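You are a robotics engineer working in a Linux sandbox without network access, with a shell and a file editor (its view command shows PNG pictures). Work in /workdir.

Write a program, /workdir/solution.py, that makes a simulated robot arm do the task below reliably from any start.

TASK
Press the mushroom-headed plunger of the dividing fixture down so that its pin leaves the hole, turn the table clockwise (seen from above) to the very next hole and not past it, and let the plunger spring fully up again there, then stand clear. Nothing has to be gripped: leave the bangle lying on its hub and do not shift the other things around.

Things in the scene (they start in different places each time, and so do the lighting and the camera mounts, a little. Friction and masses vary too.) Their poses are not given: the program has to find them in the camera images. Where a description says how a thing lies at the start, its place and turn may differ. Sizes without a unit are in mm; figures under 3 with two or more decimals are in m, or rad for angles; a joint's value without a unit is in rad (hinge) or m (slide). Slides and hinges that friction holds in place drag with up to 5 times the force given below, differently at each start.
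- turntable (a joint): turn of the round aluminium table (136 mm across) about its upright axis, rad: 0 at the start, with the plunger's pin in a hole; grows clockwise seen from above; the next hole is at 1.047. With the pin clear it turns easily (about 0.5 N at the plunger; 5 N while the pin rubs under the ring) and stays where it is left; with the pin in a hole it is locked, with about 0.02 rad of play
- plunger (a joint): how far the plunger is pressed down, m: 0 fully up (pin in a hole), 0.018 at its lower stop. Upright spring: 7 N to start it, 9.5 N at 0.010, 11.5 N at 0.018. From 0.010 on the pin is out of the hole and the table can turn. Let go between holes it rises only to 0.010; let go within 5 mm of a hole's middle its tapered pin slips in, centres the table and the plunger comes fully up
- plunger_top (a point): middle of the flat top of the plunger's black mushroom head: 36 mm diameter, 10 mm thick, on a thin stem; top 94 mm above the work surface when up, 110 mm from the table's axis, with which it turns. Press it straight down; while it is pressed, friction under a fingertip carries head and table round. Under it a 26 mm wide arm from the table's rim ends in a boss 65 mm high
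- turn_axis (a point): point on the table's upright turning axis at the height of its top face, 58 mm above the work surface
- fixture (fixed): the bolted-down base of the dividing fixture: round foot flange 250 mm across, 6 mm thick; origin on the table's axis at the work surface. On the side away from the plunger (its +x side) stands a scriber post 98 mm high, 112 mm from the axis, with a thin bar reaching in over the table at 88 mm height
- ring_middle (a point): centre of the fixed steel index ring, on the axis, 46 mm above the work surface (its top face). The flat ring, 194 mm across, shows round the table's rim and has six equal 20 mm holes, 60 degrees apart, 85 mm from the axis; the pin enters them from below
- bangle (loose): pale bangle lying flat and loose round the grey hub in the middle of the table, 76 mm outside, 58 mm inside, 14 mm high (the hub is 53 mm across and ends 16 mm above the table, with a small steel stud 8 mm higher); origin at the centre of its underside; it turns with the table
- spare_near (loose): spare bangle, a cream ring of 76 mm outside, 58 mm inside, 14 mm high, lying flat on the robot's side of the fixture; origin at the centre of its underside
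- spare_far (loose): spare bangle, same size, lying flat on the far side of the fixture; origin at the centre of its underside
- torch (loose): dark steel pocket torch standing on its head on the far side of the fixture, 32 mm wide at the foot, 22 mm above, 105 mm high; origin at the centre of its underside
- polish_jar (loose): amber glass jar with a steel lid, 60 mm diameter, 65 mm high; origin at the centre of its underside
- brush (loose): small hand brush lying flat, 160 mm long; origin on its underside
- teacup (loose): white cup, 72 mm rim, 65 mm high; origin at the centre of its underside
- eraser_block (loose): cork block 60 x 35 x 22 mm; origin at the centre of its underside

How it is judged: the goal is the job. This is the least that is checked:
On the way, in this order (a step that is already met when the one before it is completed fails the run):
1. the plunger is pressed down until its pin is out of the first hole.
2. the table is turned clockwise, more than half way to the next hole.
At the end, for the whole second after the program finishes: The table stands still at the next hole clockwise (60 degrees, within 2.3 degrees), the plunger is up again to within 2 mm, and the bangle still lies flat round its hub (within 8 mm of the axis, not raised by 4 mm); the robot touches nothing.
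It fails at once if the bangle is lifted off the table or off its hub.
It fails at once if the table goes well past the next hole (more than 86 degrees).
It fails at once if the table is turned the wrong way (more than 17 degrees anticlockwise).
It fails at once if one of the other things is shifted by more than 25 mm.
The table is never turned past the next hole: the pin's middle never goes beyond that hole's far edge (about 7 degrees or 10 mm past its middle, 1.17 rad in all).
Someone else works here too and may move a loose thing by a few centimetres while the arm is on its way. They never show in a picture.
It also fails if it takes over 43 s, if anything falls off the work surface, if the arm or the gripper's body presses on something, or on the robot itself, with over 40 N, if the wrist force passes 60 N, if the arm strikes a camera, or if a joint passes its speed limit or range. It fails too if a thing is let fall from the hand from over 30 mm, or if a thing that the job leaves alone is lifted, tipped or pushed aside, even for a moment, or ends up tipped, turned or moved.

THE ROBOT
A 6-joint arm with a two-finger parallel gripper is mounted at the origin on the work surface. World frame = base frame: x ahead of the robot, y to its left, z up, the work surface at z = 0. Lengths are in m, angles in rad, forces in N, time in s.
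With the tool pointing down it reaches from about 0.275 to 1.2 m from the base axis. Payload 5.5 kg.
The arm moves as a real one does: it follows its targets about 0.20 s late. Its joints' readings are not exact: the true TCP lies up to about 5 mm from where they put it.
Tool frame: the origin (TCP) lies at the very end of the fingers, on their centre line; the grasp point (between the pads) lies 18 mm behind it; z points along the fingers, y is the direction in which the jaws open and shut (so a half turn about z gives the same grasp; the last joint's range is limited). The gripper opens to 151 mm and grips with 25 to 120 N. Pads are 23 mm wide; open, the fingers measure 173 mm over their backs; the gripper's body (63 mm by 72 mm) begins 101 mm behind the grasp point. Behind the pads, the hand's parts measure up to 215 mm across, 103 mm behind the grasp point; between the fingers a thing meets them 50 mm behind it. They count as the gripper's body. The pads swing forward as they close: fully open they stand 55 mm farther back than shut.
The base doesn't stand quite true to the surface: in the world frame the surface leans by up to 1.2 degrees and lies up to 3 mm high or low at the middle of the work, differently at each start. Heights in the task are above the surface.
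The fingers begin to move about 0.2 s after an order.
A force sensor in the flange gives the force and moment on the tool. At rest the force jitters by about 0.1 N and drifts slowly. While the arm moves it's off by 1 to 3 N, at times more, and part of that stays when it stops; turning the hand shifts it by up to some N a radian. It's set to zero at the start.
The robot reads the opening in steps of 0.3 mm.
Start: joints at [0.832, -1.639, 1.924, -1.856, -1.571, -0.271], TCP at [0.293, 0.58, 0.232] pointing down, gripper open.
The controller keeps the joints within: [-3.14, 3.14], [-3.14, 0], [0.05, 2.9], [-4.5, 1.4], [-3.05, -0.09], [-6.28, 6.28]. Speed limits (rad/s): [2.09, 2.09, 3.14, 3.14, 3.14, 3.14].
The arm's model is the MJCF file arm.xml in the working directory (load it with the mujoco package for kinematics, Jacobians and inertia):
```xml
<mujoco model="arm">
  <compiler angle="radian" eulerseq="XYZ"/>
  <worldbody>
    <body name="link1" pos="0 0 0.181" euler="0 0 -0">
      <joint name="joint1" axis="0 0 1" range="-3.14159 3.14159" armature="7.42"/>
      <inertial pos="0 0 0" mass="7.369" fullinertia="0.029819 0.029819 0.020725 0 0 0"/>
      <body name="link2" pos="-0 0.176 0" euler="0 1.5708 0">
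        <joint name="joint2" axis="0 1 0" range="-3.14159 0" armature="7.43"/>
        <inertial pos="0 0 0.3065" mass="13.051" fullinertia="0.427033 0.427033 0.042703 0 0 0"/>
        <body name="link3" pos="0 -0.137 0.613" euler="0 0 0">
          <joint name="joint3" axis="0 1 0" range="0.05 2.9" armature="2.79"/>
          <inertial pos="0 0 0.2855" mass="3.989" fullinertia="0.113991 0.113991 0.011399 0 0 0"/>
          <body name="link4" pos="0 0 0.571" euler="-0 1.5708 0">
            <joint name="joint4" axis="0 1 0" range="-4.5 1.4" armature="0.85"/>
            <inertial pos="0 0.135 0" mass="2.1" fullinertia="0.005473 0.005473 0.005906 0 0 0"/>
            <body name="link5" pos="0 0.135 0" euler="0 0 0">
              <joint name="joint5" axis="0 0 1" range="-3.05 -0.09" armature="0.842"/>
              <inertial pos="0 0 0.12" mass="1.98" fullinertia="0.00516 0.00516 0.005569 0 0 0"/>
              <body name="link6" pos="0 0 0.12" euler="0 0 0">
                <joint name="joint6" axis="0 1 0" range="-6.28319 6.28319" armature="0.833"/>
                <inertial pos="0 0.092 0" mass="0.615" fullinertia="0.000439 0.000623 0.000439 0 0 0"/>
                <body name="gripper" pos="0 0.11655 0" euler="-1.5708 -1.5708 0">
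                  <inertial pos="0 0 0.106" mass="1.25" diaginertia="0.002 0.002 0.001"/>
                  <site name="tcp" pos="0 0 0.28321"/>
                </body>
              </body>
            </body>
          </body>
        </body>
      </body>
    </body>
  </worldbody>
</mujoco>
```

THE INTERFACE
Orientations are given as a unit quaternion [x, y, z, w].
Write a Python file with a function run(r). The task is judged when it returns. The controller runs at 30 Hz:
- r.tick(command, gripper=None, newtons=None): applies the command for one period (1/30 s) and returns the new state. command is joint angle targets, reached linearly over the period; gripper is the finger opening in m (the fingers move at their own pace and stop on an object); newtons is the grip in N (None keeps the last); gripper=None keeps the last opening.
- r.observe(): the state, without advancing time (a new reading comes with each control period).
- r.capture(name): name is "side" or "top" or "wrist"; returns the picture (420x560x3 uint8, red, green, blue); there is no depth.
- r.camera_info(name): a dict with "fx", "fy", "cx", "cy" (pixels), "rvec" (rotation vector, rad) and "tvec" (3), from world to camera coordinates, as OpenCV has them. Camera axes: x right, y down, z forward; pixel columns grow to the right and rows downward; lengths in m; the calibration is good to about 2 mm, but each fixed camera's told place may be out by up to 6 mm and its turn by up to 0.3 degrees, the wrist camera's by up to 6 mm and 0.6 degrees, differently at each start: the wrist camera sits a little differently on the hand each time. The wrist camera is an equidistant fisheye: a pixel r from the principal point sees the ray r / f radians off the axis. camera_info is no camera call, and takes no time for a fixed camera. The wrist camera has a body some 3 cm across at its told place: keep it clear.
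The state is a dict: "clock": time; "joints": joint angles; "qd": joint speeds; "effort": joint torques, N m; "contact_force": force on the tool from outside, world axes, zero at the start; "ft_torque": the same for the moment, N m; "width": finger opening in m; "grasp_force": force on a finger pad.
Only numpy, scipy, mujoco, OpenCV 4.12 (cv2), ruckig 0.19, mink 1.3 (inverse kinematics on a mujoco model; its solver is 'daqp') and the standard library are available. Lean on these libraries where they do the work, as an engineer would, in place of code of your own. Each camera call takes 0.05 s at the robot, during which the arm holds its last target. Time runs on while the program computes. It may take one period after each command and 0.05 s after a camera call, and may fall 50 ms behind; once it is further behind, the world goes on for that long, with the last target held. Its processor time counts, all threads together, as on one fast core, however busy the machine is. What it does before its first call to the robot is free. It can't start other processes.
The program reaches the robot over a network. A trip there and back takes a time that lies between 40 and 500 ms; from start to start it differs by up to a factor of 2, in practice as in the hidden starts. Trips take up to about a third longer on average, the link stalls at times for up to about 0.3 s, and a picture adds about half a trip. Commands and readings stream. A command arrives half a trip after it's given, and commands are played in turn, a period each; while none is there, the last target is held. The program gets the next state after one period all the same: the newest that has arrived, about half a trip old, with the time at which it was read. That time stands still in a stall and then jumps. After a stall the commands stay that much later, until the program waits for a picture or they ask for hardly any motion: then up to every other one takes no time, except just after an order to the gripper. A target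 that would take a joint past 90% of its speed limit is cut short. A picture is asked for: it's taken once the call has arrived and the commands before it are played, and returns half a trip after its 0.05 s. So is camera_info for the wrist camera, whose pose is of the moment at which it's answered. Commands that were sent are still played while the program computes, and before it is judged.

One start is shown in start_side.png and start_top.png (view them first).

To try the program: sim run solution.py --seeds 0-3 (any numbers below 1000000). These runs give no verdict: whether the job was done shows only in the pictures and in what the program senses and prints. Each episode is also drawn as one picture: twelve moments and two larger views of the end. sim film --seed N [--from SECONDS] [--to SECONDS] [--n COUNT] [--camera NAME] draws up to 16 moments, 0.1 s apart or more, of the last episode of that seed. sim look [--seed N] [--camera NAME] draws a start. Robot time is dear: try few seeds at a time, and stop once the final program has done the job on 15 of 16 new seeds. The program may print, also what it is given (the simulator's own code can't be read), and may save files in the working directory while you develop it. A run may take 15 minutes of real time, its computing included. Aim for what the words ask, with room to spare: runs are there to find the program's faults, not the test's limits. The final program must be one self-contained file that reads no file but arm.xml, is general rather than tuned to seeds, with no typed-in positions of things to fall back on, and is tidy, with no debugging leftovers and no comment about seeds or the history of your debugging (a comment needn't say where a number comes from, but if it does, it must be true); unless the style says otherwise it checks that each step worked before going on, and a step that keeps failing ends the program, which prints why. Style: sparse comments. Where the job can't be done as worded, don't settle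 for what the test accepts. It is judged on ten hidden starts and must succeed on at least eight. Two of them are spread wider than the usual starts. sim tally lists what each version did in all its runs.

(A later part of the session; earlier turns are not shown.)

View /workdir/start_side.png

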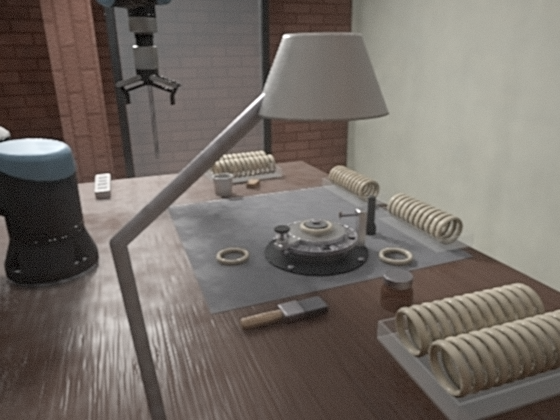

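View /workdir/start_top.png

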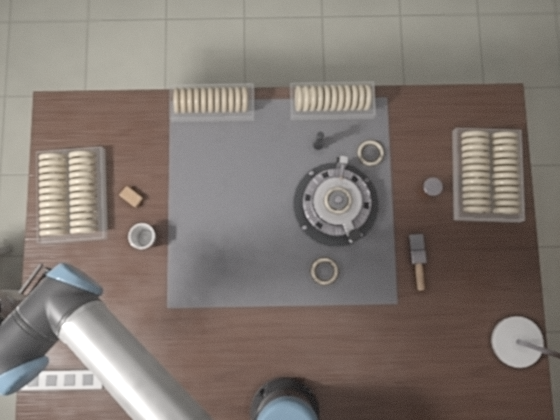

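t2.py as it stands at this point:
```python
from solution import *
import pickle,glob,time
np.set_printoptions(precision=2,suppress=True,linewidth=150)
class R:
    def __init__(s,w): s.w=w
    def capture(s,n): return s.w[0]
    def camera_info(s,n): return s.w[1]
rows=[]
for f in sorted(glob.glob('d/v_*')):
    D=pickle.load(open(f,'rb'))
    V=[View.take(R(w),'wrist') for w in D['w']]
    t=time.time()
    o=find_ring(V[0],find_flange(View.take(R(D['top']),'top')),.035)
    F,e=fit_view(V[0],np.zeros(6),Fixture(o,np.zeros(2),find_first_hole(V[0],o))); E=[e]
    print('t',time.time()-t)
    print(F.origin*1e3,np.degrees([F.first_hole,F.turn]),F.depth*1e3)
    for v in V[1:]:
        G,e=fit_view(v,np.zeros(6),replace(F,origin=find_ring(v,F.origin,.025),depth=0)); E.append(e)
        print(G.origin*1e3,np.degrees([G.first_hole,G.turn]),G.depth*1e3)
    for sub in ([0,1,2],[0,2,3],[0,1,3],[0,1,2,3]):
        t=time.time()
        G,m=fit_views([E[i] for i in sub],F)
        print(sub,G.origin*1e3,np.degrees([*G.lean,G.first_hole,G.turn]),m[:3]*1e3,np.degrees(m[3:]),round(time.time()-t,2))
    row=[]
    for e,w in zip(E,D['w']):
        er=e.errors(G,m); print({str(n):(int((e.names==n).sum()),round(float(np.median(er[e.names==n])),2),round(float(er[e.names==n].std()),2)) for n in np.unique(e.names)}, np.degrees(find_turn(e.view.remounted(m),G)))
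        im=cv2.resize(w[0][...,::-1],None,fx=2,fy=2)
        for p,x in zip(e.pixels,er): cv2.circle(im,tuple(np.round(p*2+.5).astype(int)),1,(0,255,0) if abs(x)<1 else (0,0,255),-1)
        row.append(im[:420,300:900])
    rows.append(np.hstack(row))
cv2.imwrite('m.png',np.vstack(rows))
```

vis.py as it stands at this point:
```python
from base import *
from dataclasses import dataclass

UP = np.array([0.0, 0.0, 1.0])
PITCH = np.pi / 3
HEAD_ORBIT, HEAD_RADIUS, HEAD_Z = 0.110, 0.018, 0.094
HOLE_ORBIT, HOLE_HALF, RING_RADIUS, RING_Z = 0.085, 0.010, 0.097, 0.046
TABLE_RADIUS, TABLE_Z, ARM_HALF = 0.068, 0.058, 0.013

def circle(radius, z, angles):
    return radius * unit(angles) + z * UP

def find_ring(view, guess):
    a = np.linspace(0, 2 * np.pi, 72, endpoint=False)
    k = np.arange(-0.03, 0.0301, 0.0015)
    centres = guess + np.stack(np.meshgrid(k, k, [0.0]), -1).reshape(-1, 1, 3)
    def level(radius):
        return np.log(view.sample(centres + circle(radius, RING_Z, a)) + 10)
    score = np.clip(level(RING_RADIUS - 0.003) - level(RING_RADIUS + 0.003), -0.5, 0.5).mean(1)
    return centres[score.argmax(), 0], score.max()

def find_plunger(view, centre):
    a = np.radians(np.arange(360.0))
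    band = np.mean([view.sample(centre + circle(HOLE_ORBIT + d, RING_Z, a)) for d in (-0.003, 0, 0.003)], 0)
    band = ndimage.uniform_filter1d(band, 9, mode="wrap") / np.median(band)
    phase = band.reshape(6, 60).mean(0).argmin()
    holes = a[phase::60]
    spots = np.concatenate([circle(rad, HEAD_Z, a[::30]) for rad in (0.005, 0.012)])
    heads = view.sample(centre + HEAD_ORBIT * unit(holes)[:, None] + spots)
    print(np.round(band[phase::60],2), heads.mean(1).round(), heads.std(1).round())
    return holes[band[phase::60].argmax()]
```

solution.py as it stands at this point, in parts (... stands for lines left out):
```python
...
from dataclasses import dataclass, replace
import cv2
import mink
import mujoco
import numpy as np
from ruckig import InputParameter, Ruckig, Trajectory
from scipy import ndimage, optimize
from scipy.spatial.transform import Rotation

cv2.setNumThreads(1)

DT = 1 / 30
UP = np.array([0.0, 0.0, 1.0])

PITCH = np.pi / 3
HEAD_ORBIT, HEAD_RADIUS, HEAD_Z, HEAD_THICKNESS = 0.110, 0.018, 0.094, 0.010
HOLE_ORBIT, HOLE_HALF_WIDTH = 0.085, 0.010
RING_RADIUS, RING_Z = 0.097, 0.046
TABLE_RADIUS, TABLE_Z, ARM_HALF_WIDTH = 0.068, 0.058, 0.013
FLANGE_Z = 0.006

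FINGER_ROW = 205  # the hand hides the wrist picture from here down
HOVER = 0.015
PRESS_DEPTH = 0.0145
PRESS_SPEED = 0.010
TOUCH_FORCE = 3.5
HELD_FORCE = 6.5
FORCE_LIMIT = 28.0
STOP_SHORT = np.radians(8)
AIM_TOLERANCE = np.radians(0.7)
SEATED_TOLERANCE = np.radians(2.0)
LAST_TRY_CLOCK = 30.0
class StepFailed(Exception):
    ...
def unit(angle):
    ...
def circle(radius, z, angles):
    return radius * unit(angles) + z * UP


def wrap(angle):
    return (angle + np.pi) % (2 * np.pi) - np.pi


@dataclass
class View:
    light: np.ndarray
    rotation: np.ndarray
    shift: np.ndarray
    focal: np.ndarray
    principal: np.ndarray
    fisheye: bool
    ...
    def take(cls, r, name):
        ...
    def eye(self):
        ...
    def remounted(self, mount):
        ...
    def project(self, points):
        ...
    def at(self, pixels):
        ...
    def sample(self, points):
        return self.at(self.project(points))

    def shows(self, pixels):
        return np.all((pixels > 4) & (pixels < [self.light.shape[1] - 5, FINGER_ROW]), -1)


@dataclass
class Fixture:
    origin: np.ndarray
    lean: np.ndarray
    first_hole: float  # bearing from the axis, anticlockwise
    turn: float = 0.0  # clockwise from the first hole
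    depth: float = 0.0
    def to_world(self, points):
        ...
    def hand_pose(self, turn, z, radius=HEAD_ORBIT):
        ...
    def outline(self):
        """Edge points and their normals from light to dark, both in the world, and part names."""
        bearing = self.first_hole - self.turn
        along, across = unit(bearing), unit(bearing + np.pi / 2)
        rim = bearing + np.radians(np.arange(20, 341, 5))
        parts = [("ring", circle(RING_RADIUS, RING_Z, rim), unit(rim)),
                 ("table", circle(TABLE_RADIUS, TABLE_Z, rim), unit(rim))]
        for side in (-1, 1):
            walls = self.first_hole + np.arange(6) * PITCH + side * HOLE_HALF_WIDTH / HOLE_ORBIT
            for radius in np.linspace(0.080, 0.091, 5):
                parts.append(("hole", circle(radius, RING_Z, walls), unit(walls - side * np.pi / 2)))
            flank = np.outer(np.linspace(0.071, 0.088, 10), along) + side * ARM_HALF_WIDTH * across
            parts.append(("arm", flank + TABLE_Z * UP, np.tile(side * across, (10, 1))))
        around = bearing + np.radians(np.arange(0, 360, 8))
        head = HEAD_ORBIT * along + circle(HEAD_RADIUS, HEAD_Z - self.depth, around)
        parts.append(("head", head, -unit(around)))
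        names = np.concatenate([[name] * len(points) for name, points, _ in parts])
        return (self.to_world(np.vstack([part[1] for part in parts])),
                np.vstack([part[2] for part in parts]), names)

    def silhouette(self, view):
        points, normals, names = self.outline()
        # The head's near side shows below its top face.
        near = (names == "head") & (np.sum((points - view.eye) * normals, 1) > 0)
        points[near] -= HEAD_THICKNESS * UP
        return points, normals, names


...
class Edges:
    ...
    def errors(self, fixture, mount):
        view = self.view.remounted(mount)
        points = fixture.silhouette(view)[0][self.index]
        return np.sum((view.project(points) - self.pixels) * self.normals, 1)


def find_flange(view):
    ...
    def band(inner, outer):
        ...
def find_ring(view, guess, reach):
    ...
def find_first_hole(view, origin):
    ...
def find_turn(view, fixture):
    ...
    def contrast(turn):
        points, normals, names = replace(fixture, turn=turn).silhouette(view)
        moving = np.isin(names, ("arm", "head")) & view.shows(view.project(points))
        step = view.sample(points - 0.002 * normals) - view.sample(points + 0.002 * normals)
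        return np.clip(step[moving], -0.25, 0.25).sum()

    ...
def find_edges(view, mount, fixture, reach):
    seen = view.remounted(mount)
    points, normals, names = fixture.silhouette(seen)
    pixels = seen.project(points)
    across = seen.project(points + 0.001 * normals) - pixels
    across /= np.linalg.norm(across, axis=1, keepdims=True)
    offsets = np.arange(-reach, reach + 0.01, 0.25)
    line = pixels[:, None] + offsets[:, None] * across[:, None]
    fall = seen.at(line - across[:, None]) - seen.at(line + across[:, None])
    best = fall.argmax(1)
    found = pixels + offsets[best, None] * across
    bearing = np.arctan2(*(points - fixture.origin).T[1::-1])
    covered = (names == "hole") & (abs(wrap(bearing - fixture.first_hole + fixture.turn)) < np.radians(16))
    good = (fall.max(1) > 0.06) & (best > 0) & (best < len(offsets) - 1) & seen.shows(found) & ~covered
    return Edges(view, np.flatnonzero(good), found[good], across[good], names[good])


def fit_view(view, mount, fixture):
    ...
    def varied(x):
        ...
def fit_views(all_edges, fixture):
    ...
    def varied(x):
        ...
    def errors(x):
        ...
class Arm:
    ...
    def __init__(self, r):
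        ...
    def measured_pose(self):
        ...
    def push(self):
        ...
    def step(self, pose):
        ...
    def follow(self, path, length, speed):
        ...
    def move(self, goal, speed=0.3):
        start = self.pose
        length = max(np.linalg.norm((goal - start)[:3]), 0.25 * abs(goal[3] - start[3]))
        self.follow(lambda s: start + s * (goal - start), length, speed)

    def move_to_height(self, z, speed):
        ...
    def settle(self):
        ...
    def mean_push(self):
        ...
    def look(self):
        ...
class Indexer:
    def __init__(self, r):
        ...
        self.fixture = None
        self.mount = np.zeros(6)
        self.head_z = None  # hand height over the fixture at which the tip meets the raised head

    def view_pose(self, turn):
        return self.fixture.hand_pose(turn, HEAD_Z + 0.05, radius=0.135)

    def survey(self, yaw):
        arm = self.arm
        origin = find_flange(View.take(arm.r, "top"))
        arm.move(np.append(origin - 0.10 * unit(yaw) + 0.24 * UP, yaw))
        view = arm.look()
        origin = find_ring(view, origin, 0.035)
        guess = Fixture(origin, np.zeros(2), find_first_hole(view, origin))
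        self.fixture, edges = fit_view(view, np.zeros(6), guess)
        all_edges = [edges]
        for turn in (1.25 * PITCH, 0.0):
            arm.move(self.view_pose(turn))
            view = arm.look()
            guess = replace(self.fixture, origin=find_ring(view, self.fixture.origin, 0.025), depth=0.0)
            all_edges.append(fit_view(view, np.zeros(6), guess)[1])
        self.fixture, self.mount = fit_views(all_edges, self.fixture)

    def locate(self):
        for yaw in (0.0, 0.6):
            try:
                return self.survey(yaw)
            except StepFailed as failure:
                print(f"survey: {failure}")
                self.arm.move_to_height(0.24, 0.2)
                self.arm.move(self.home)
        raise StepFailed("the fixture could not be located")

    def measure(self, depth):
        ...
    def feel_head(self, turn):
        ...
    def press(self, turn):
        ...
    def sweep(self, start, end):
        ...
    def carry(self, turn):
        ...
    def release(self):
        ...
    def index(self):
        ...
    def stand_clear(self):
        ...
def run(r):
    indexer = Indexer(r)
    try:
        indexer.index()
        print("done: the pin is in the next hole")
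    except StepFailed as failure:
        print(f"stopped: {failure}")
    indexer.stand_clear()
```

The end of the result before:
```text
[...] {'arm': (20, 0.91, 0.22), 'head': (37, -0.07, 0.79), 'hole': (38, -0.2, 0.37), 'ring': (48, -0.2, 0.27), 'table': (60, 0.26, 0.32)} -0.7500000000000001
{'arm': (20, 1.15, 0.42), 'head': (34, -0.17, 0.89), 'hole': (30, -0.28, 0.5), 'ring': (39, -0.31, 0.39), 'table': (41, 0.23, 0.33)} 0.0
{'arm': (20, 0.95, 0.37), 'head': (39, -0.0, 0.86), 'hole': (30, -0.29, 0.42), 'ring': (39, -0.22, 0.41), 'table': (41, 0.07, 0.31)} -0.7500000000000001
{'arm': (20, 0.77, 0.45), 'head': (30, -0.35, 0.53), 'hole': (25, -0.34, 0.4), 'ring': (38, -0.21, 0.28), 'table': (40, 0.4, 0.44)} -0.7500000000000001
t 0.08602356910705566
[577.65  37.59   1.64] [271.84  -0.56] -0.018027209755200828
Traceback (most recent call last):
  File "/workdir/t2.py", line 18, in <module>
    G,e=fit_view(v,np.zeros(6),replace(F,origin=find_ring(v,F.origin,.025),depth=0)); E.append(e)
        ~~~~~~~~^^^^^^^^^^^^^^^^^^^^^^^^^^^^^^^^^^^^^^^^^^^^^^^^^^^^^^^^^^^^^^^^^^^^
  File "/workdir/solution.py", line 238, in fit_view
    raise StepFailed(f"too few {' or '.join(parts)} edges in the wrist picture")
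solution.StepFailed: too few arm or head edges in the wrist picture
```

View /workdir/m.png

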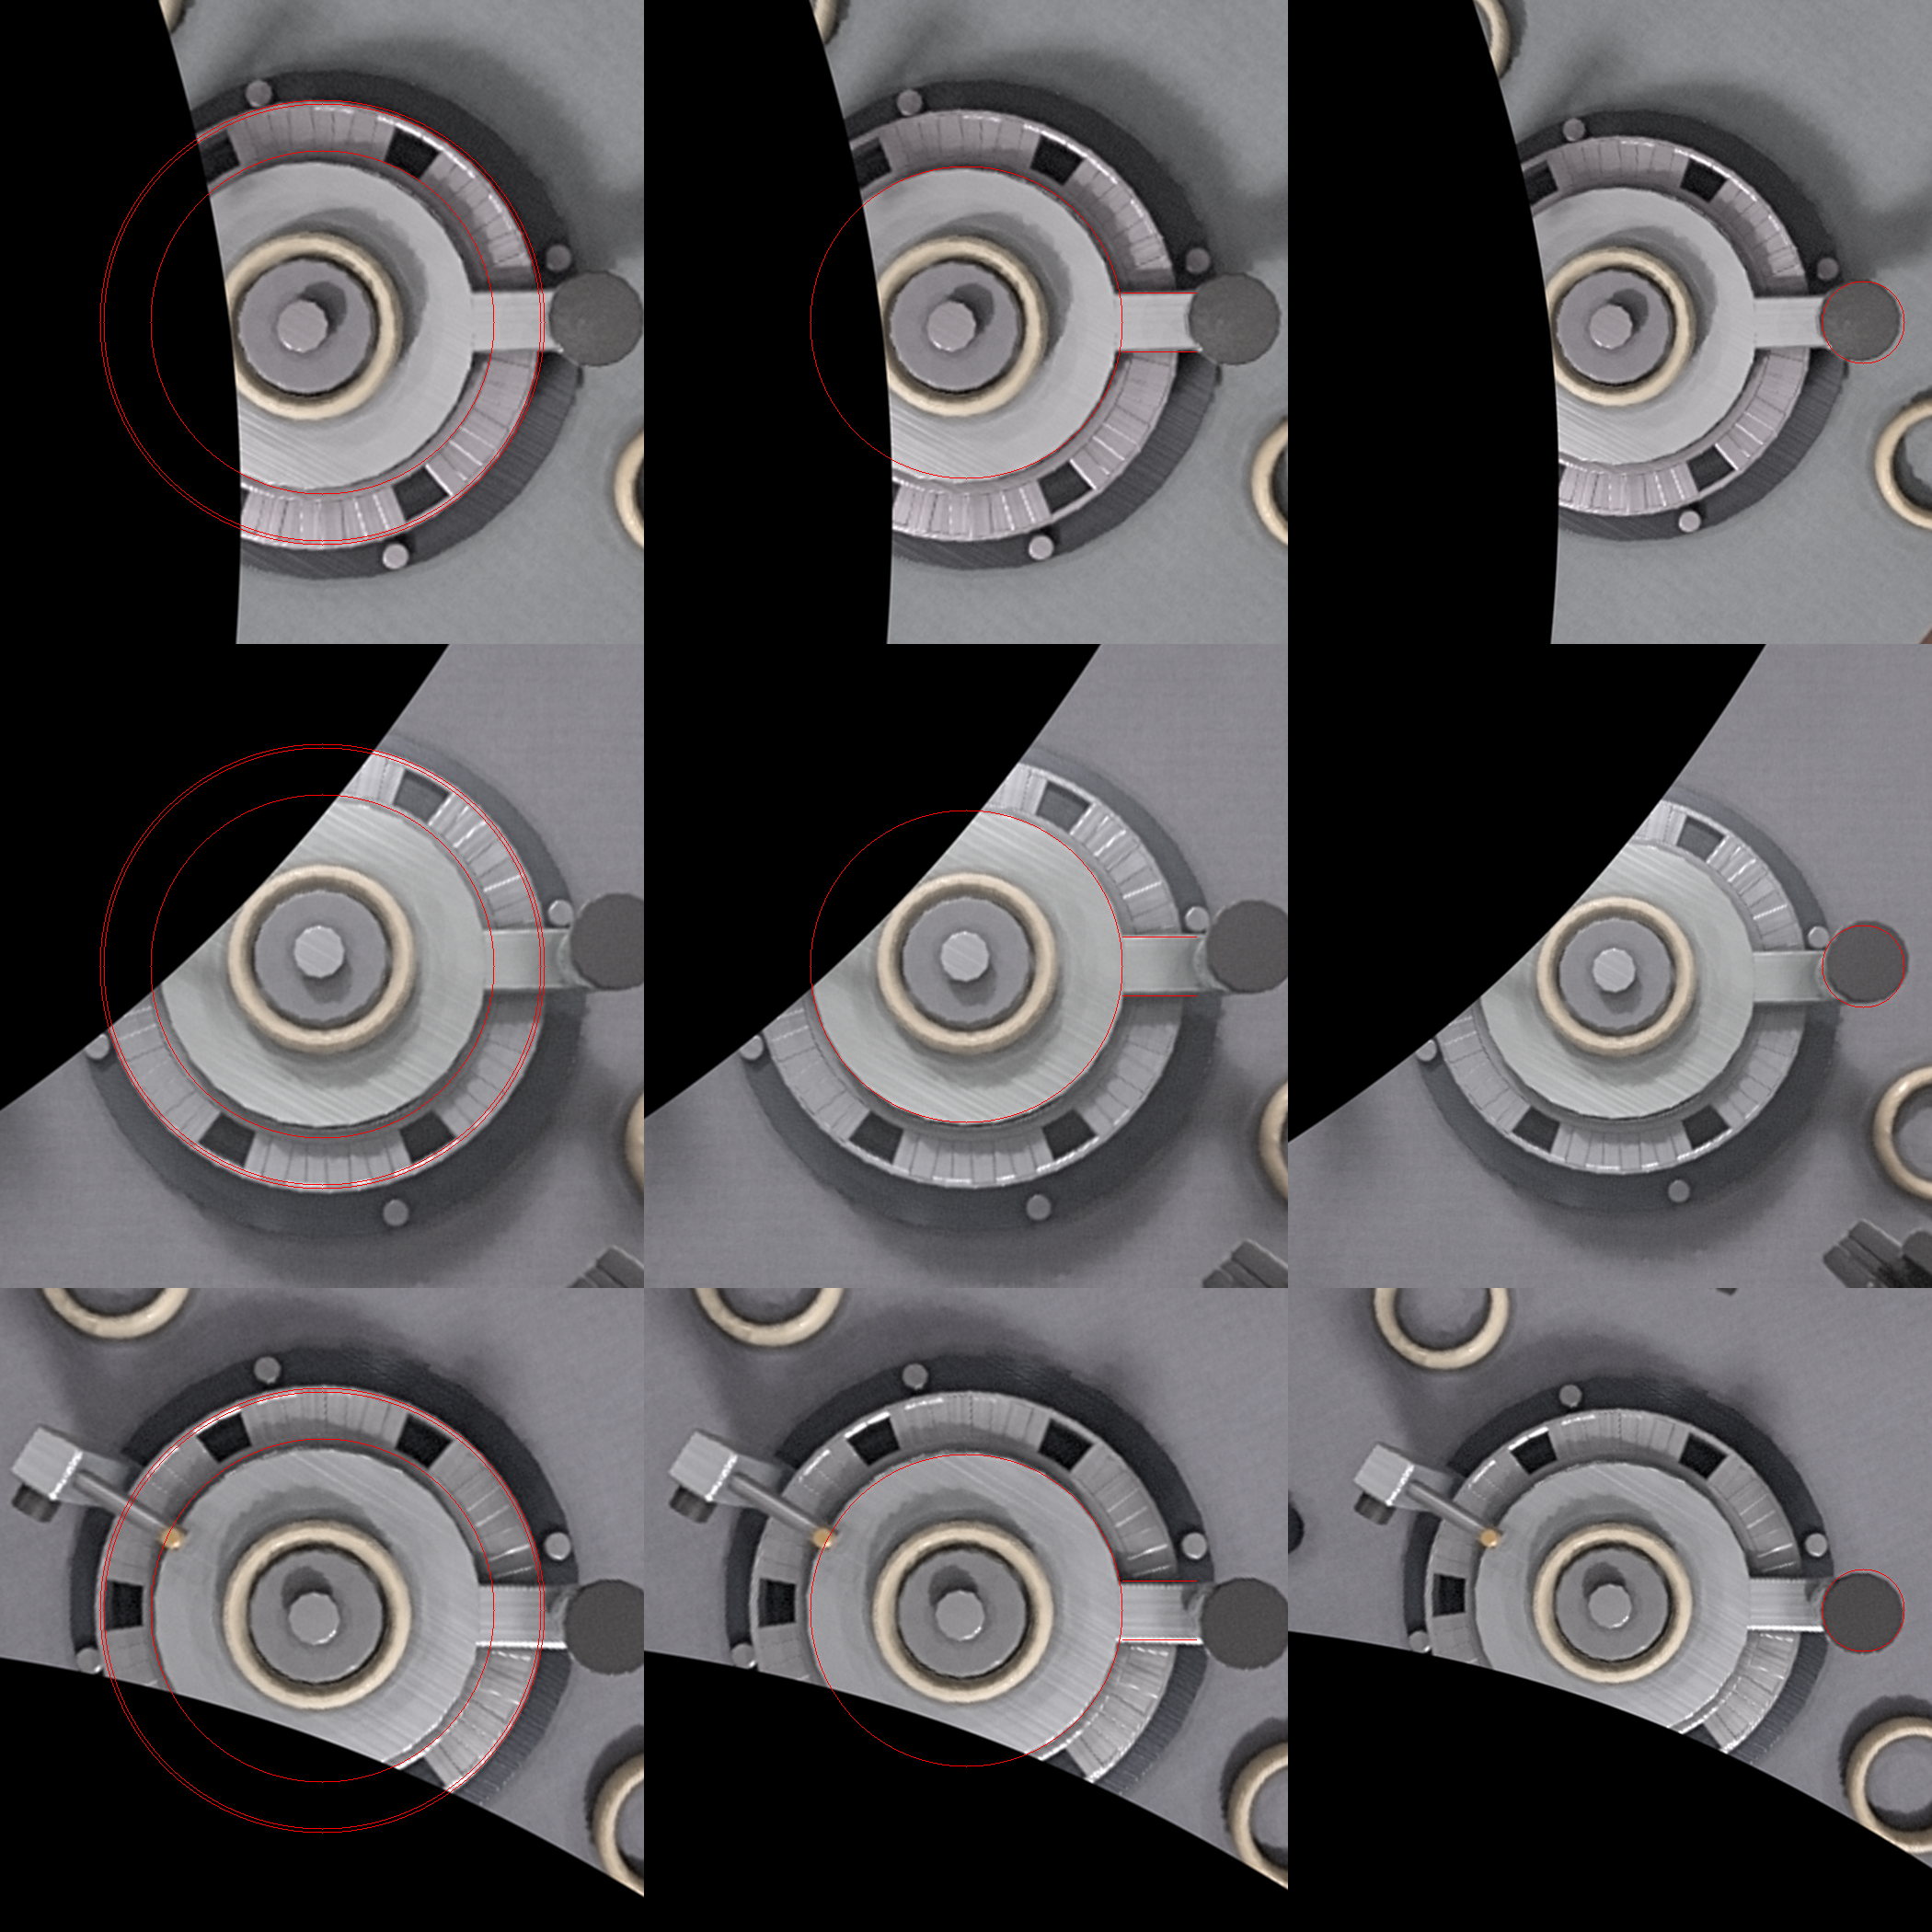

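```bash
cd /workdir; python - <<'E'
s=open('t2.py').read()
s=s.replace("    V=[View","    if '573' in f: D['w'][1]=D['w'][3]\n    V=[View")
s=s.replace("fx=2,fy=2","fx=3,fy=3,interpolation=cv2.INTER_CUBIC").replace("p*2+.5","p*3+1").replace("im[:420,300:900]","im[:600,430:1330]").replace("rows.append(np.hstack(row))","rows.append(np.hstack([row[0],row[3]]))")
open('t2.py','w').write(s)
E
python t2.py
```

View /workdir/m.png

```text
t 0.0938100814819336
[538.28   7.     1.6 ] [221.35   0.08] -0.7866352222910608
[540.39   7.97   1.2 ] [221.39   0.3 ] -0.06894558799126008
[538.52   6.96   1.73] [221.38   0.08] 0.2211632067566354
[538.03   5.64   1.22] [221.35   0.09] -0.29072156377376157
[0, 1, 2] [541.42   6.22   1.86] [  1.16  -1.06 221.39   0.12] [-0.94  0.59  0.21] [-0.27 -0.08 -0.06] 0.12
[0, 2, 3] [540.39   6.43   1.86] [  0.93  -0.94 221.39   0.09] [-0.9  -0.33 -0.13] [-0.27 -0.04 -0.01] 0.13
[0, 1, 3] [541.14   6.64   1.77] [  1.23  -1.24 221.18   0.07] [-2.11 -0.4  -0.15] [-0.37  0.2  -0.12] 0.12
[0, 1, 2, 3] [541.04   6.51   1.88] [  1.16  -1.14 221.26   0.1 ] [-1.64 -0.48 -0.19] [-0.38  0.1  -0.1 ] 0.15
{'arm': (20, 0.91, 0.22), 'head': (37, -0.07, 0.79), 'hole': (38, -0.2, 0.37), 'ring': (48, -0.2, 0.27), 'table': (60, 0.26, 0.32)} -0.7500000000000001
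{'arm': (20, 1.15, 0.42), 'head': (34, -0.17, 0.89), 'hole': (30, -0.28, 0.5), 'ring': (39, -0.31, 0.39), 'table': (41, 0.23, 0.33)} 0.0
{'arm': (20, 0.95, 0.37), 'head': (39, -0.0, 0.86), 'hole': (30, -0.29, 0.42), 'ring': (39, -0.22, 0.41), 'table': (41, 0.07, 0.31)} -0.7500000000000001
{'arm': (20, 0.77, 0.45), 'head': (30, -0.35, 0.53), 'hole': (25, -0.34, 0.4), 'ring': (38, -0.21, 0.28), 'table': (40, 0.4, 0.44)} -0.7500000000000001
t 0.0955812931060791
[577.65  37.59   1.64] [271.84  -0.56] -0.018027209755200828
[575.07  33.45   1.01] [271.96  -0.52] -0.445811286319191
[578.08  37.68   2.28] [271.81  -0.48] 1.0426610756038128
[575.07  33.45   1.01] [271.96  -0.52] -0.445811286319191
[0, 1, 2] [580.81  32.84   1.74] [  0.77   1.14 271.79  -0.12] [-5.43  2.11  0.6 ] [-0.28  0.06 -0.08] 0.13
[0, 2, 3] [580.81  32.84   1.74] [  0.77   1.14 271.79  -0.12] [-5.43  2.11  0.6 ] [-0.28  0.06 -0.08] 0.13
[0, 1, 3] [580.44  32.58   1.49] [  0.47   1.16 271.97  -0.04] [-4.2   2.48  0.65] [-0.16 -0.17 -0.06] 0.14
[0, 1, 2, 3] [580.77  32.8    1.65] [  0.72   1.2  271.82  -0.07] [-5.44  2.18  0.61] [-0.27  0.06 -0.09] 0.18
{'arm': (20, 0.29, 0.27), 'head': (38, -0.46, 0.77), 'hole': (31, -0.09, 0.28), 'ring': (45, -0.18, 0.28), 'table': (53, 0.13, 0.3)} 0.0
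{'arm': (20, 0.47, 0.22), 'head': (36, -0.32, 0.66), 'hole': (30, -0.06, 0.39), 'ring': (40, -0.22, 0.3), 'table': (44, 0.31, 0.36)} 0.0
{'arm': (20, 0.49, 0.4), 'head': (38, -0.06, 0.88), 'hole': (30, -0.19, 0.35), 'ring': (37, -0.17, 0.25), 'table': (38, 0.1, 0.37)} 0.0
{'arm': (20, 0.47, 0.22), 'head': (36, -0.32, 0.66), 'hole': (30, -0.06, 0.39), 'ring': (40, -0.22, 0.3), 'table': (44, 0.31, 0.36)} 0.0
t 0.09002256393432617
[591.69  32.62   2.77] [153.69  -0.28] 2.5209427032659875
[592.68  38.11   2.45] [153.79  -0.09] 1.56227241896732
[591.88  33.05   2.65] [153.73  -0.4 ] 2.342066002702305
[594.63  29.06   2.06] [153.78  -0.18] 1.429105221067936
[0, 1, 2] [599.12  34.79   0.81] [  0.43  -0.9  153.65  -0.01] [0.37 6.03 0.89] [-0.12  0.27 -0.01] 0.13
[0, 2, 3] [598.44  34.4    1.29] [  0.27  -1.02 153.59  -0.11] [0.57 4.44 0.83] [-0.24  0.21 -0.07] 0.13
[0, 1, 3] [598.58  34.75   0.7 ] [  0.32  -0.78 153.47  -0.03] [-0.82  5.74  0.9 ] [-0.11  0.51 -0.1 ] 0.13
[0, 1, 2, 3] [598.65  34.76   0.7 ] [  0.36  -0.82 153.47  -0.05] [-0.08  5.85  0.89] [-0.1   0.4  -0.14] 0.18
{'arm': (20, 0.17, 0.17), 'head': (37, -0.82, 0.51), 'hole': (49, -0.43, 0.29), 'ring': (52, -0.33, 0.26), 'table': (65, 0.12, 0.31)} -0.7500000000000001
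{'arm': (20, 0.11, 0.39), 'head': (31, -0.63, 0.45), 'hole': (30, -0.47, 0.34), 'ring': (41, -0.41, 0.29), 'table': (44, 0.14, 0.35)} -0.7500000000000001
{'arm': (20, 0.23, 0.18), 'head': (34, -0.76, 0.79), 'hole': (30, -0.42, 0.41), 'ring': (42, -0.34, 0.29), 'table': (45, 0.15, 0.33)} 0.0
{'arm': (20, 0.25, 0.23), 'head': (36, -0.57, 0.61), 'hole': (33, -0.37, 0.33), 'ring': (41, -0.21, 0.39), 'table': (46, 0.14, 0.61)} 0.7500000000000001
```

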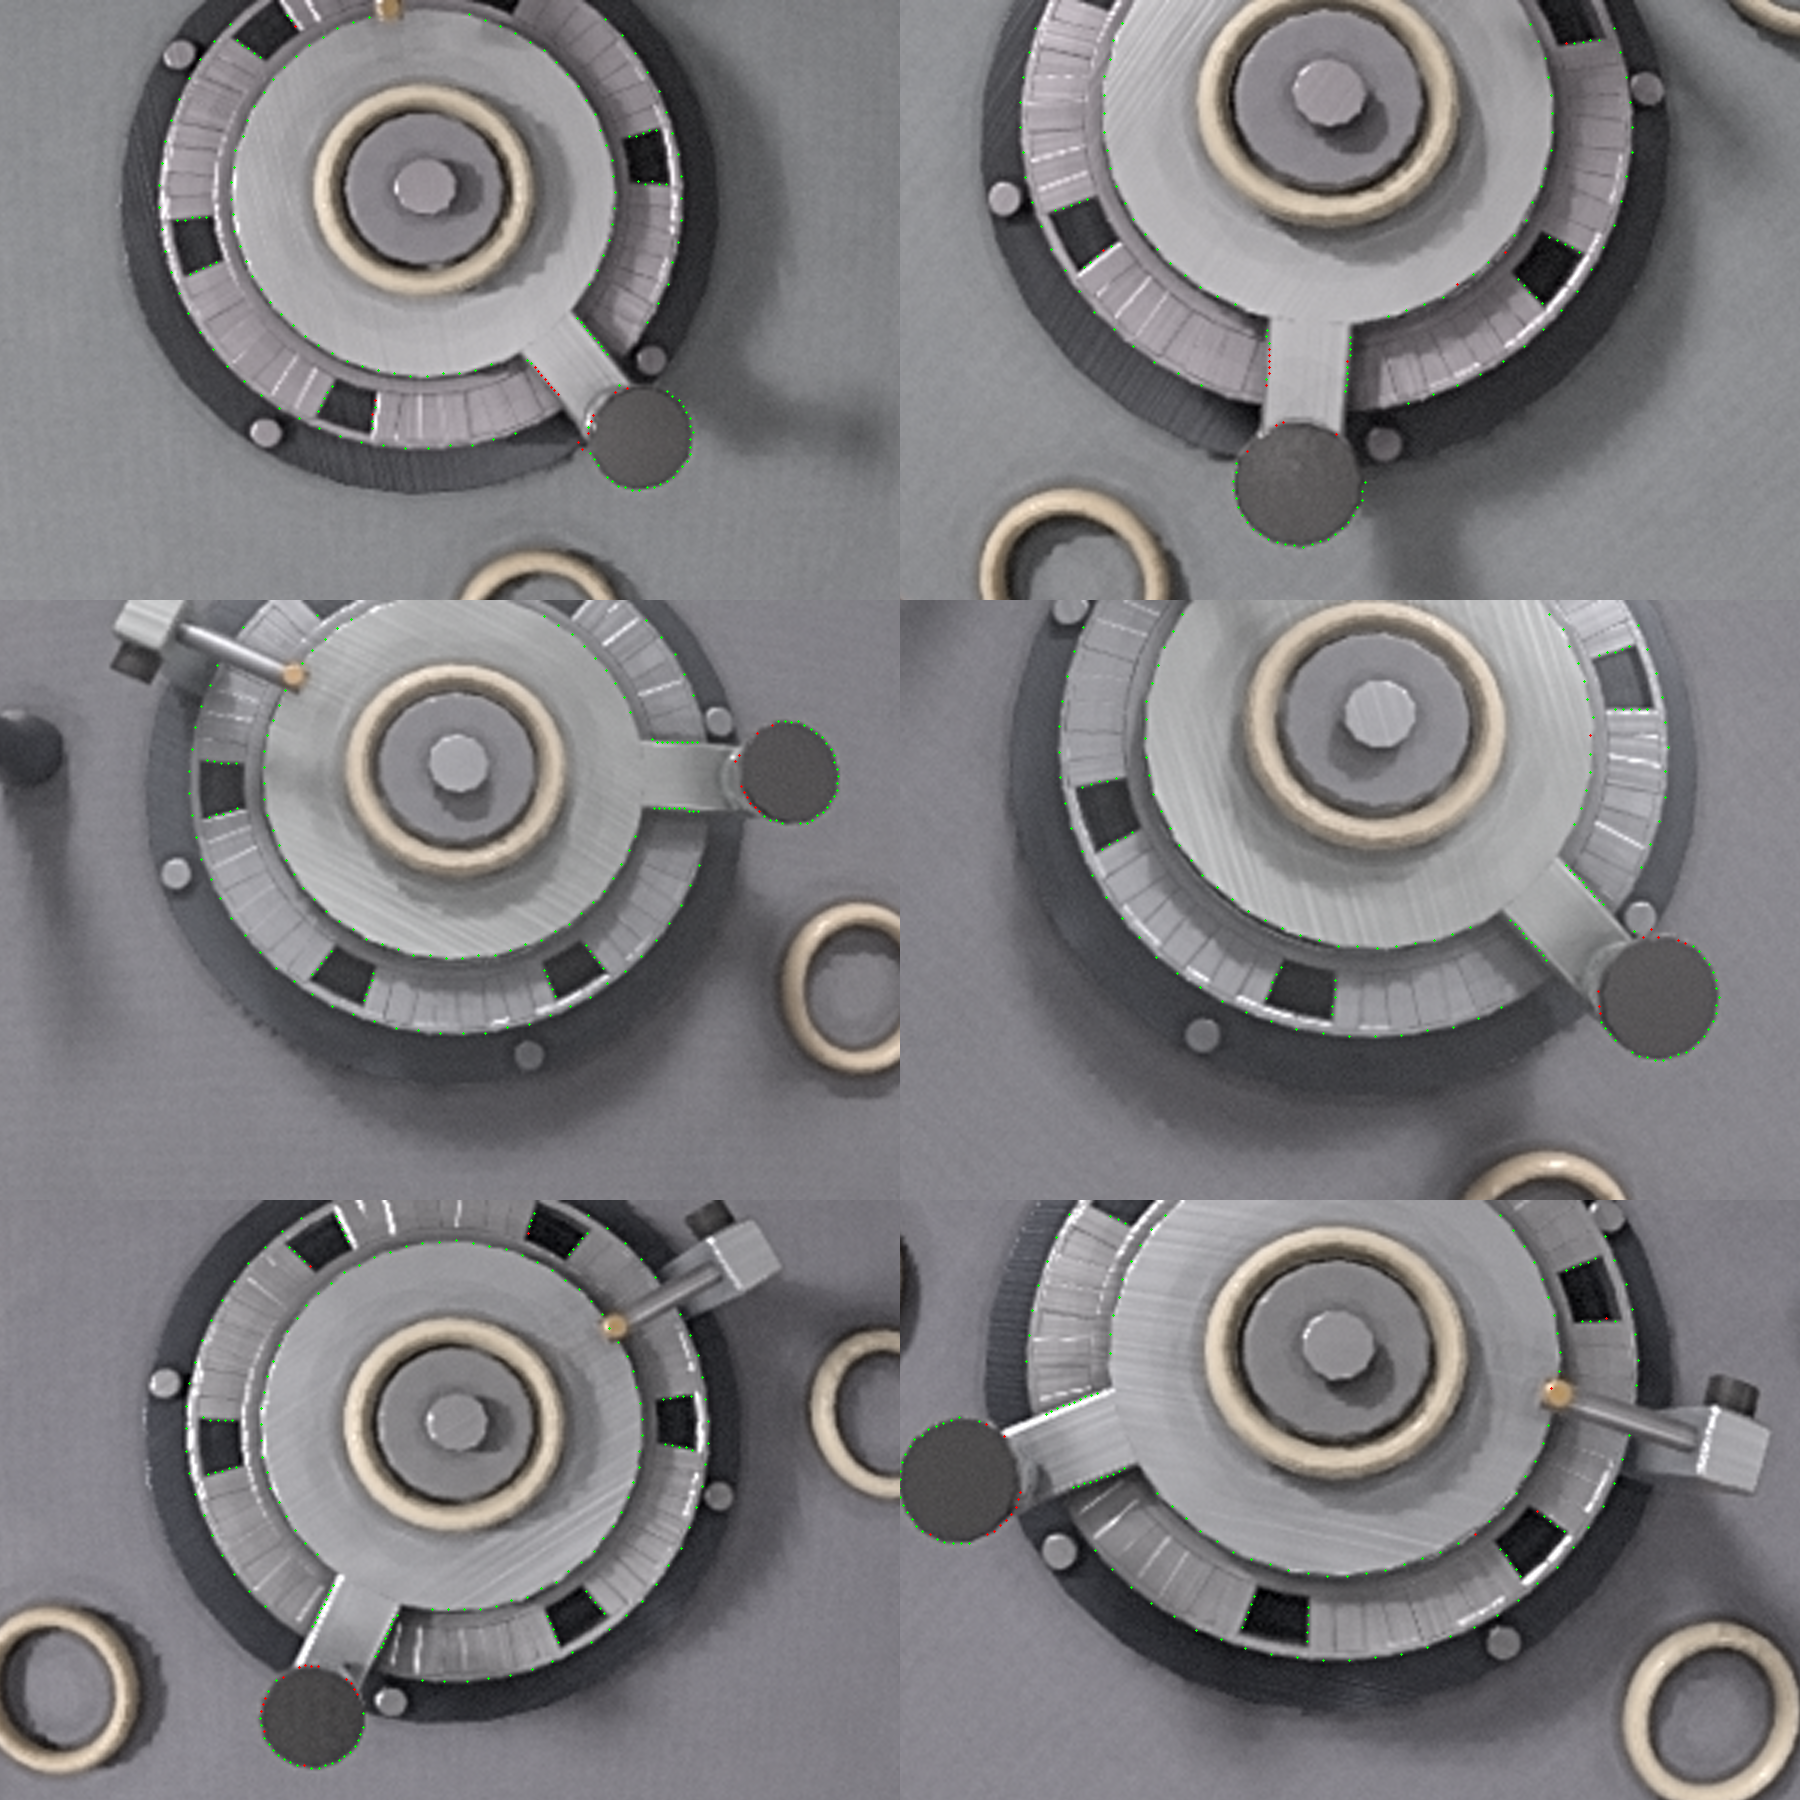

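```bash
cd /workdir; for t in 0.0 0.003 0.006; do echo == $t; sed "s/^np.set_print/import solution; solution.HEAD_THICKNESS=$t\nnp.set_print/" t2.py > t3.py; python t3.py | grep -A2 '0, 1, 2, 3'; done
```

```text
== 0.0
[0, 1, 2, 3] [541.01   6.18   1.7 ] [  0.71  -1.01 221.14   0.11] [-0.96  0.17  0.06] [-0.27  0.04 -0.24] 0.15
{'arm': (20, 0.83, 0.31), 'head': (42, 0.0, 0.57), 'hole': (38, -0.24, 0.36), 'ring': (48, -0.25, 0.25), 'table': (60, 0.24, 0.33)} -0.7500000000000001
{'arm': (20, 1.07, 0.54), 'head': (45, 0.05, 0.59), 'hole': (30, -0.3, 0.43), 'ring': (39, -0.23, 0.39), 'table': (42, 0.22, 0.34)} 0.0
--
[0, 1, 2, 3] [581.24  32.33   1.62] [  0.19   0.57 271.82   0.01] [-5.28  1.72  0.53] [-0.34  0.01 -0.12] 0.15
{'arm': (20, 0.25, 0.34), 'head': (45, -0.02, 0.52), 'hole': (31, -0.13, 0.3), 'ring': (45, -0.24, 0.26), 'table': (53, 0.25, 0.3)} 0.0
{'arm': (20, 0.51, 0.38), 'head': (44, -0.04, 0.48), 'hole': (30, -0.0, 0.28), 'ring': (40, -0.19, 0.3), 'table': (44, 0.34, 0.34)} 0.0
--
[0, 1, 2, 3] [598.6   34.96   0.48] [  0.59  -0.66 153.5   -0.03] [-0.12  6.31  0.91] [-0.03  0.4  -0.11] 0.18
{'arm': (20, 0.14, 0.16), 'head': (44, -0.49, 0.38), 'hole': (49, -0.44, 0.3), 'ring': (52, -0.39, 0.26), 'table': (65, 0.09, 0.31)} -0.7500000000000001
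{'arm': (20, 0.14, 0.42), 'head': (45, -0.47, 0.33), 'hole': (30, -0.28, 0.36), 'ring': (41, -0.35, 0.27), 'table': (44, 0.13, 0.36)} 0.0
== 0.003
[0, 1, 2, 3] [541.2    6.45   1.94] [  1.08  -1.44 221.21   0.04] [-1.2  -0.28 -0.11] [-0.34  0.06 -0.16] 0.15
{'arm': (20, 0.94, 0.26), 'head': (40, -0.11, 0.3), 'hole': (38, -0.19, 0.38), 'ring': (48, -0.19, 0.26), 'table': (60, 0.27, 0.33)} -0.7500000000000001
{'arm': (20, 1.02, 0.48), 'head': (45, -0.26, 0.4), 'hole': (30, -0.33, 0.5), 'ring': (39, -0.24, 0.4), 'table': (42, 0.22, 0.41)} 0.0
--
[0, 1, 2, 3] [581.09  32.77   1.97] [  0.84   0.75 271.85  -0.08] [-5.31  1.61  0.5 ] [-0.36  0.01 -0.08] 0.15
{'arm': (20, 0.3, 0.29), 'head': (45, -0.13, 0.54), 'hole': (31, -0.11, 0.28), 'ring': (45, -0.18, 0.27), 'table': (53, 0.15, 0.29)} 0.7500000000000001
{'arm': (20, 0.57, 0.27), 'head': (44, -0.2, 0.48), 'hole': (30, -0.04, 0.36), 'ring': (40, -0.26, 0.32), 'table': (44, 0.44, 0.34)} 0.7500000000000001
--
[0, 1, 2, 3] [598.87  34.83   0.86] [  0.36  -1.24 153.44  -0.01] [0.16 5.76 0.89] [-0.1   0.39 -0.18] 0.17
{'arm': (20, 0.13, 0.17), 'head': (43, -0.73, 0.35), 'hole': (49, -0.43, 0.3), 'ring': (52, -0.32, 0.28), 'table': (65, 0.14, 0.33)} -0.7500000000000001
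{'arm': (20, 0.1, 0.42), 'head': (45, -0.63, 0.32), 'hole': (30, -0.4, 0.4), 'ring': (41, -0.43, 0.31), 'table': (44, 0.09, 0.37)} 0.0
== 0.006
[0, 1, 2, 3] [541.25   6.67   2.09] [  1.43  -1.55 221.3    0.04] [-1.74 -0.73 -0.28] [-0.42  0.1  -0.06] 0.17
{'arm': (20, 0.93, 0.19), 'head': (41, -0.17, 0.39), 'hole': (38, -0.16, 0.4), 'ring': (48, -0.17, 0.27), 'table': (60, 0.22, 0.32)} 0.0
{'arm': (20, 1.02, 0.39), 'head': (39, -0.35, 0.69), 'hole': (30, -0.21, 0.57), 'ring': (39, -0.18, 0.4), 'table': (41, 0.22, 0.39)} 0.0
--
[0, 1, 2, 3] [581.    33.23   2.19] [  1.45   0.96 271.87  -0.18] [-5.59  1.7   0.51] [-0.36  0.05 -0.04] 0.16
{'arm': (20, 0.28, 0.28), 'head': (45, -0.29, 0.58), 'hole': (31, -0.23, 0.3), 'ring': (45, -0.08, 0.32), 'table': (53, 0.15, 0.33)} 0.7500000000000001
{'arm': (20, 0.55, 0.2), 'head': (44, -0.38, 0.45), 'hole': (30, -0.11, 0.44), 'ring': (40, -0.24, 0.34), 'table': (44, 0.46, 0.41)} 0.0
--
[0, 1, 2, 3] [599.06  34.69   1.12] [  0.22  -1.63 153.45  -0.01] [0.04 5.26 0.86] [-0.17  0.4  -0.17] 0.17
{'arm': (20, 0.13, 0.15), 'head': (43, -0.82, 0.32), 'hole': (49, -0.49, 0.31), 'ring': (52, -0.25, 0.29), 'table': (65, 0.11, 0.34)} -0.7500000000000001
{'arm': (20, 0.06, 0.4), 'head': (40, -0.67, 0.45), 'hole': (30, -0.42, 0.4), 'ring': (41, -0.51, 0.35), 'table': (44, 0.08, 0.38)} -0.7500000000000001
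```

```bash
cd /workdir; python - <<'E'
s=open('solution.py').read()
a=s.index("    def silhouette"); b=s.index("@dataclass\nclass Edges")
s=s[:a].rstrip()+"\n\n\n"+s[b:]
s=s.replace(".silhouette(view)",".outline()").replace(".silhouette(seen)",".outline()")
s=s.replace("HEAD_ORBIT, HEAD_RADIUS, HEAD_Z, HEAD_THICKNESS = 0.110, 0.018, 0.094, 0.010","HEAD_ORBIT, HEAD_RADIUS, HEAD_Z = 0.110, 0.018, 0.094")
s=s.replace("FLANGE_Z = 0.006","HUB_RADIUS, HUB_Z = 0.0265, 0.074\nFLANGE_RADIUS, FLANGE_Z = 0.125, 0.006")
s=s.replace("""TABLE_Z, rim), unit(rim))]""","""TABLE_Z, rim), unit(rim)),
                 ("hub", circle(HUB_RADIUS, HUB_Z, rim[::2]), unit(rim[::2])),
                 ("flange", circle(FLANGE_RADIUS, FLANGE_Z, rim), -unit(rim))]""")
s=s.replace("""        view = self.view.remounted(mount)
        points = fixture.outline()[0][self.index]
        return np.sum((view.project(points) - self.pixels) * self.normals, 1)""","""        expected = self.view.remounted(mount).project(fixture.outline()[0][self.index])
        return np.sum((expected - self.pixels) * self.normals, 1)""")
s=s.replace("""            except StepFailed as failure:
                print(f"survey: {failure}")
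                self.arm.move_to_height(0.24, 0.2)
                self.arm.move(self.home)
""","""            except StepFailed as failure:
                print(f"survey: {failure}")
""")
s=s.replace("""    def survey(self, yaw):
        arm = self.arm
        origin = find_flange(View.take(arm.r, "top"))
""","""    def survey(self, origin, yaw):
        arm = self.arm
""").replace("""        for yaw in (0.0, 0.6):
            try:
                return self.survey(yaw)""","""        origin = find_flange(View.take(self.arm.r, "top"))
        for yaw in (0.0, 0.6):
            try:
                return self.survey(origin, yaw)""")
s=s.replace("for turn in (1.25 * PITCH, 0.0):","for turn in (PITCH, 0.0):")
s=s.replace("""        start = self.pose
        length = max(np.linalg.norm((goal - start)[:3]), 0.25 * abs(goal[3] - start[3]))""","""        start = self.pose
        length = max(np.linalg.norm((goal - start)[:3]), 0.25 * abs(goal[3] - start[3]))""")
open('solution.py','w').write(s)
E
python t2.py | grep -v '^t '
```

```text
[538.28   6.98   0.54] [221.35   0.13] -1.8725401127072312
[540.27   7.97   0.2 ] [221.3    0.28] -1.053664083274812
[538.46   7.     0.17] [221.36   0.11] -1.3127574945160678
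[537.98   5.55   0.2 ] [221.39   0.12] -1.4171558643607483
[0, 1, 2] [541.38   5.36   1.02] [ -0.04  -1.25 221.16  -0.29] [-0.62  1.17  0.39] [-0.15 -0.08 -0.2 ] 0.12
[0, 2, 3] [540.54   5.91   0.97] [  0.22  -1.15 221.32  -0.25] [-1.09  0.52  0.19] [-0.14 -0.01 -0.03] 0.11
[0, 1, 3] [541.03   5.75   0.88] [  0.1   -1.23 220.7   -0.26] [-0.62  1.    0.35] [-0.12  0.16 -0.59] 0.12
[0, 1, 2, 3] [541.01   5.66   0.95] [  0.06  -1.22 220.84  -0.28] [-0.48  0.87  0.3 ] [-0.14  0.08 -0.49] 0.16
{'arm': (20, 0.98, 0.18), 'flange': (46, -0.21, 0.47), 'head': (41, 0.15, 0.51), 'hole': (38, -0.24, 0.31), 'hub': (33, 0.31, 0.36), 'ring': (48, -0.36, 0.23), 'table': (60, 0.12, 0.34)} -0.7500000000000001
{'arm': (20, 1.11, 0.38), 'flange': (39, -0.21, 0.45), 'head': (45, 0.0, 0.49), 'hole': (30, -0.35, 0.36), 'hub': (33, 0.07, 0.58), 'ring': (39, -0.36, 0.46), 'table': (42, 0.22, 0.35)} -0.7500000000000001
{'arm': (20, 0.95, 0.32), 'flange': (39, -0.18, 0.49), 'head': (44, 0.0, 0.5), 'hole': (30, -0.35, 0.36), 'hub': (33, 0.26, 0.44), 'ring': (39, -0.42, 0.35), 'table': (41, 0.24, 0.4)} -0.7500000000000001
{'arm': (20, 0.87, 0.41), 'flange': (38, -0.24, 0.68), 'head': (40, -0.28, 0.57), 'hole': (25, -0.44, 0.4), 'hub': (31, 0.26, 0.52), 'ring': (38, -0.16, 0.33), 'table': (40, 0.34, 0.46)} -0.7500000000000001
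[577.63  37.69   2.16] [271.86  -0.41] 0.9504106153245996
[575.    33.44   1.34] [271.98  -0.38] -0.11511912716256274
[578.13  37.68   2.92] [271.82  -0.35] 2.18338153925902
[575.    33.44   1.34] [271.98  -0.38] -0.11511912716256274
[0, 1, 2] [580.95  32.14   1.73] [  0.05   1.16 271.84   0.24] [-5.69  1.56  0.51] [-0.39  0.03 -0.05] 0.12
[0, 2, 3] [580.95  32.14   1.73] [  0.05   1.16 271.84   0.24] [-5.69  1.56  0.51] [-0.39  0.03 -0.05] 0.12
[0, 1, 3] [580.87  32.     1.65] [ -0.03   1.03 271.96   0.23] [-5.09  1.47  0.48] [-0.38 -0.09 -0.04] 0.15
[0, 1, 2, 3] [580.97  32.14   1.68] [  0.05   1.14 271.86   0.24] [-5.68  1.56  0.51] [-0.39  0.03 -0.06] 0.16
{'arm': (20, 0.36, 0.45), 'flange': (36, 0.18, 0.51), 'head': (45, -0.01, 0.56), 'hole': (31, -0.15, 0.31), 'hub': (33, 0.54, 0.32), 'ring': (45, -0.18, 0.29), 'table': (53, 0.14, 0.29)} 0.7500000000000001
{'arm': (20, 0.55, 0.56), 'flange': (29, 0.26, 0.61), 'head': (44, -0.09, 0.51), 'hole': (30, -0.02, 0.34), 'hub': (30, 0.51, 0.5), 'ring': (40, -0.14, 0.25), 'table': (44, 0.34, 0.36)} 0.0
{'arm': (20, 0.57, 0.55), 'flange': (27, 0.27, 0.71), 'head': (43, 0.08, 0.93), 'hole': (30, -0.25, 0.37), 'hub': (25, 0.68, 0.46), 'ring': (37, -0.23, 0.24), 'table': (38, 0.04, 0.28)} 0.7500000000000001
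{'arm': (20, 0.55, 0.56), 'flange': (29, 0.26, 0.61), 'head': (44, -0.09, 0.51), 'hole': (30, -0.02, 0.34), 'hub': (30, 0.51, 0.5), 'ring': (40, -0.14, 0.25), 'table': (44, 0.34, 0.36)} 0.0
[591.75  32.52   1.76] [153.68  -0.25] 0.6789460645846718
[592.54  38.08   1.58] [153.73  -0.22] 0.6263745872880193
[591.74  32.92   1.48] [153.71  -0.27] 1.0916557730246872
[594.59  29.1    0.88] [153.84  -0.17] 0.43500974344591015
[0, 1, 2] [598.65  34.63  -0.17] [  0.07  -0.5  153.57  -0.26] [0.2  6.64 0.9 ] [ 0.    0.32 -0.02] 0.12
[0, 2, 3] [597.86  34.69  -0.35] [  0.34  -0.37 153.63  -0.14] [-0.17  6.37  0.91] [0.07 0.35 0.02] 0.12
[0, 1, 3] [598.14  34.92  -0.63] [  0.37  -0.36 153.34  -0.14] [-0.46  7.19  0.94] [ 0.14  0.54 -0.22] 0.14
[0, 1, 2, 3] [598.16  34.81  -0.58] [  0.29  -0.35 153.41  -0.17] [-0.19  7.1   0.93] [ 0.12  0.46 -0.17] 0.18
{'arm': (20, 0.09, 0.23), 'flange': (43, -0.19, 0.69), 'head': (44, -0.38, 0.41), 'hole': (49, -0.49, 0.29), 'hub': (33, 0.39, 0.19), 'ring': (52, -0.5, 0.29), 'table': (65, -0.01, 0.32)} -0.7500000000000001
{'arm': (20, 0.16, 0.47), 'flange': (39, -0.01, 0.52), 'head': (45, -0.41, 0.36), 'hole': (30, -0.53, 0.37), 'hub': (33, 0.52, 0.64), 'ring': (41, -0.55, 0.32), 'table': (44, 0.05, 0.37)} -0.7500000000000001
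{'arm': (20, 0.29, 0.22), 'flange': (40, -0.24, 0.95), 'head': (42, -0.43, 0.44), 'hole': (30, -0.37, 0.49), 'hub': (33, 0.51, 0.34), 'ring': (42, -0.47, 0.3), 'table': (46, 0.02, 0.39)} -0.7500000000000001
{'arm': (20, 0.24, 0.41), 'flange': (39, -0.53, 0.66), 'head': (45, -0.29, 0.38), 'hole': (33, -0.44, 0.36), 'hub': (33, 0.55, 0.36), 'ring': (41, -0.29, 0.31), 'table': (46, -0.01, 0.56)} -0.7500000000000001
```

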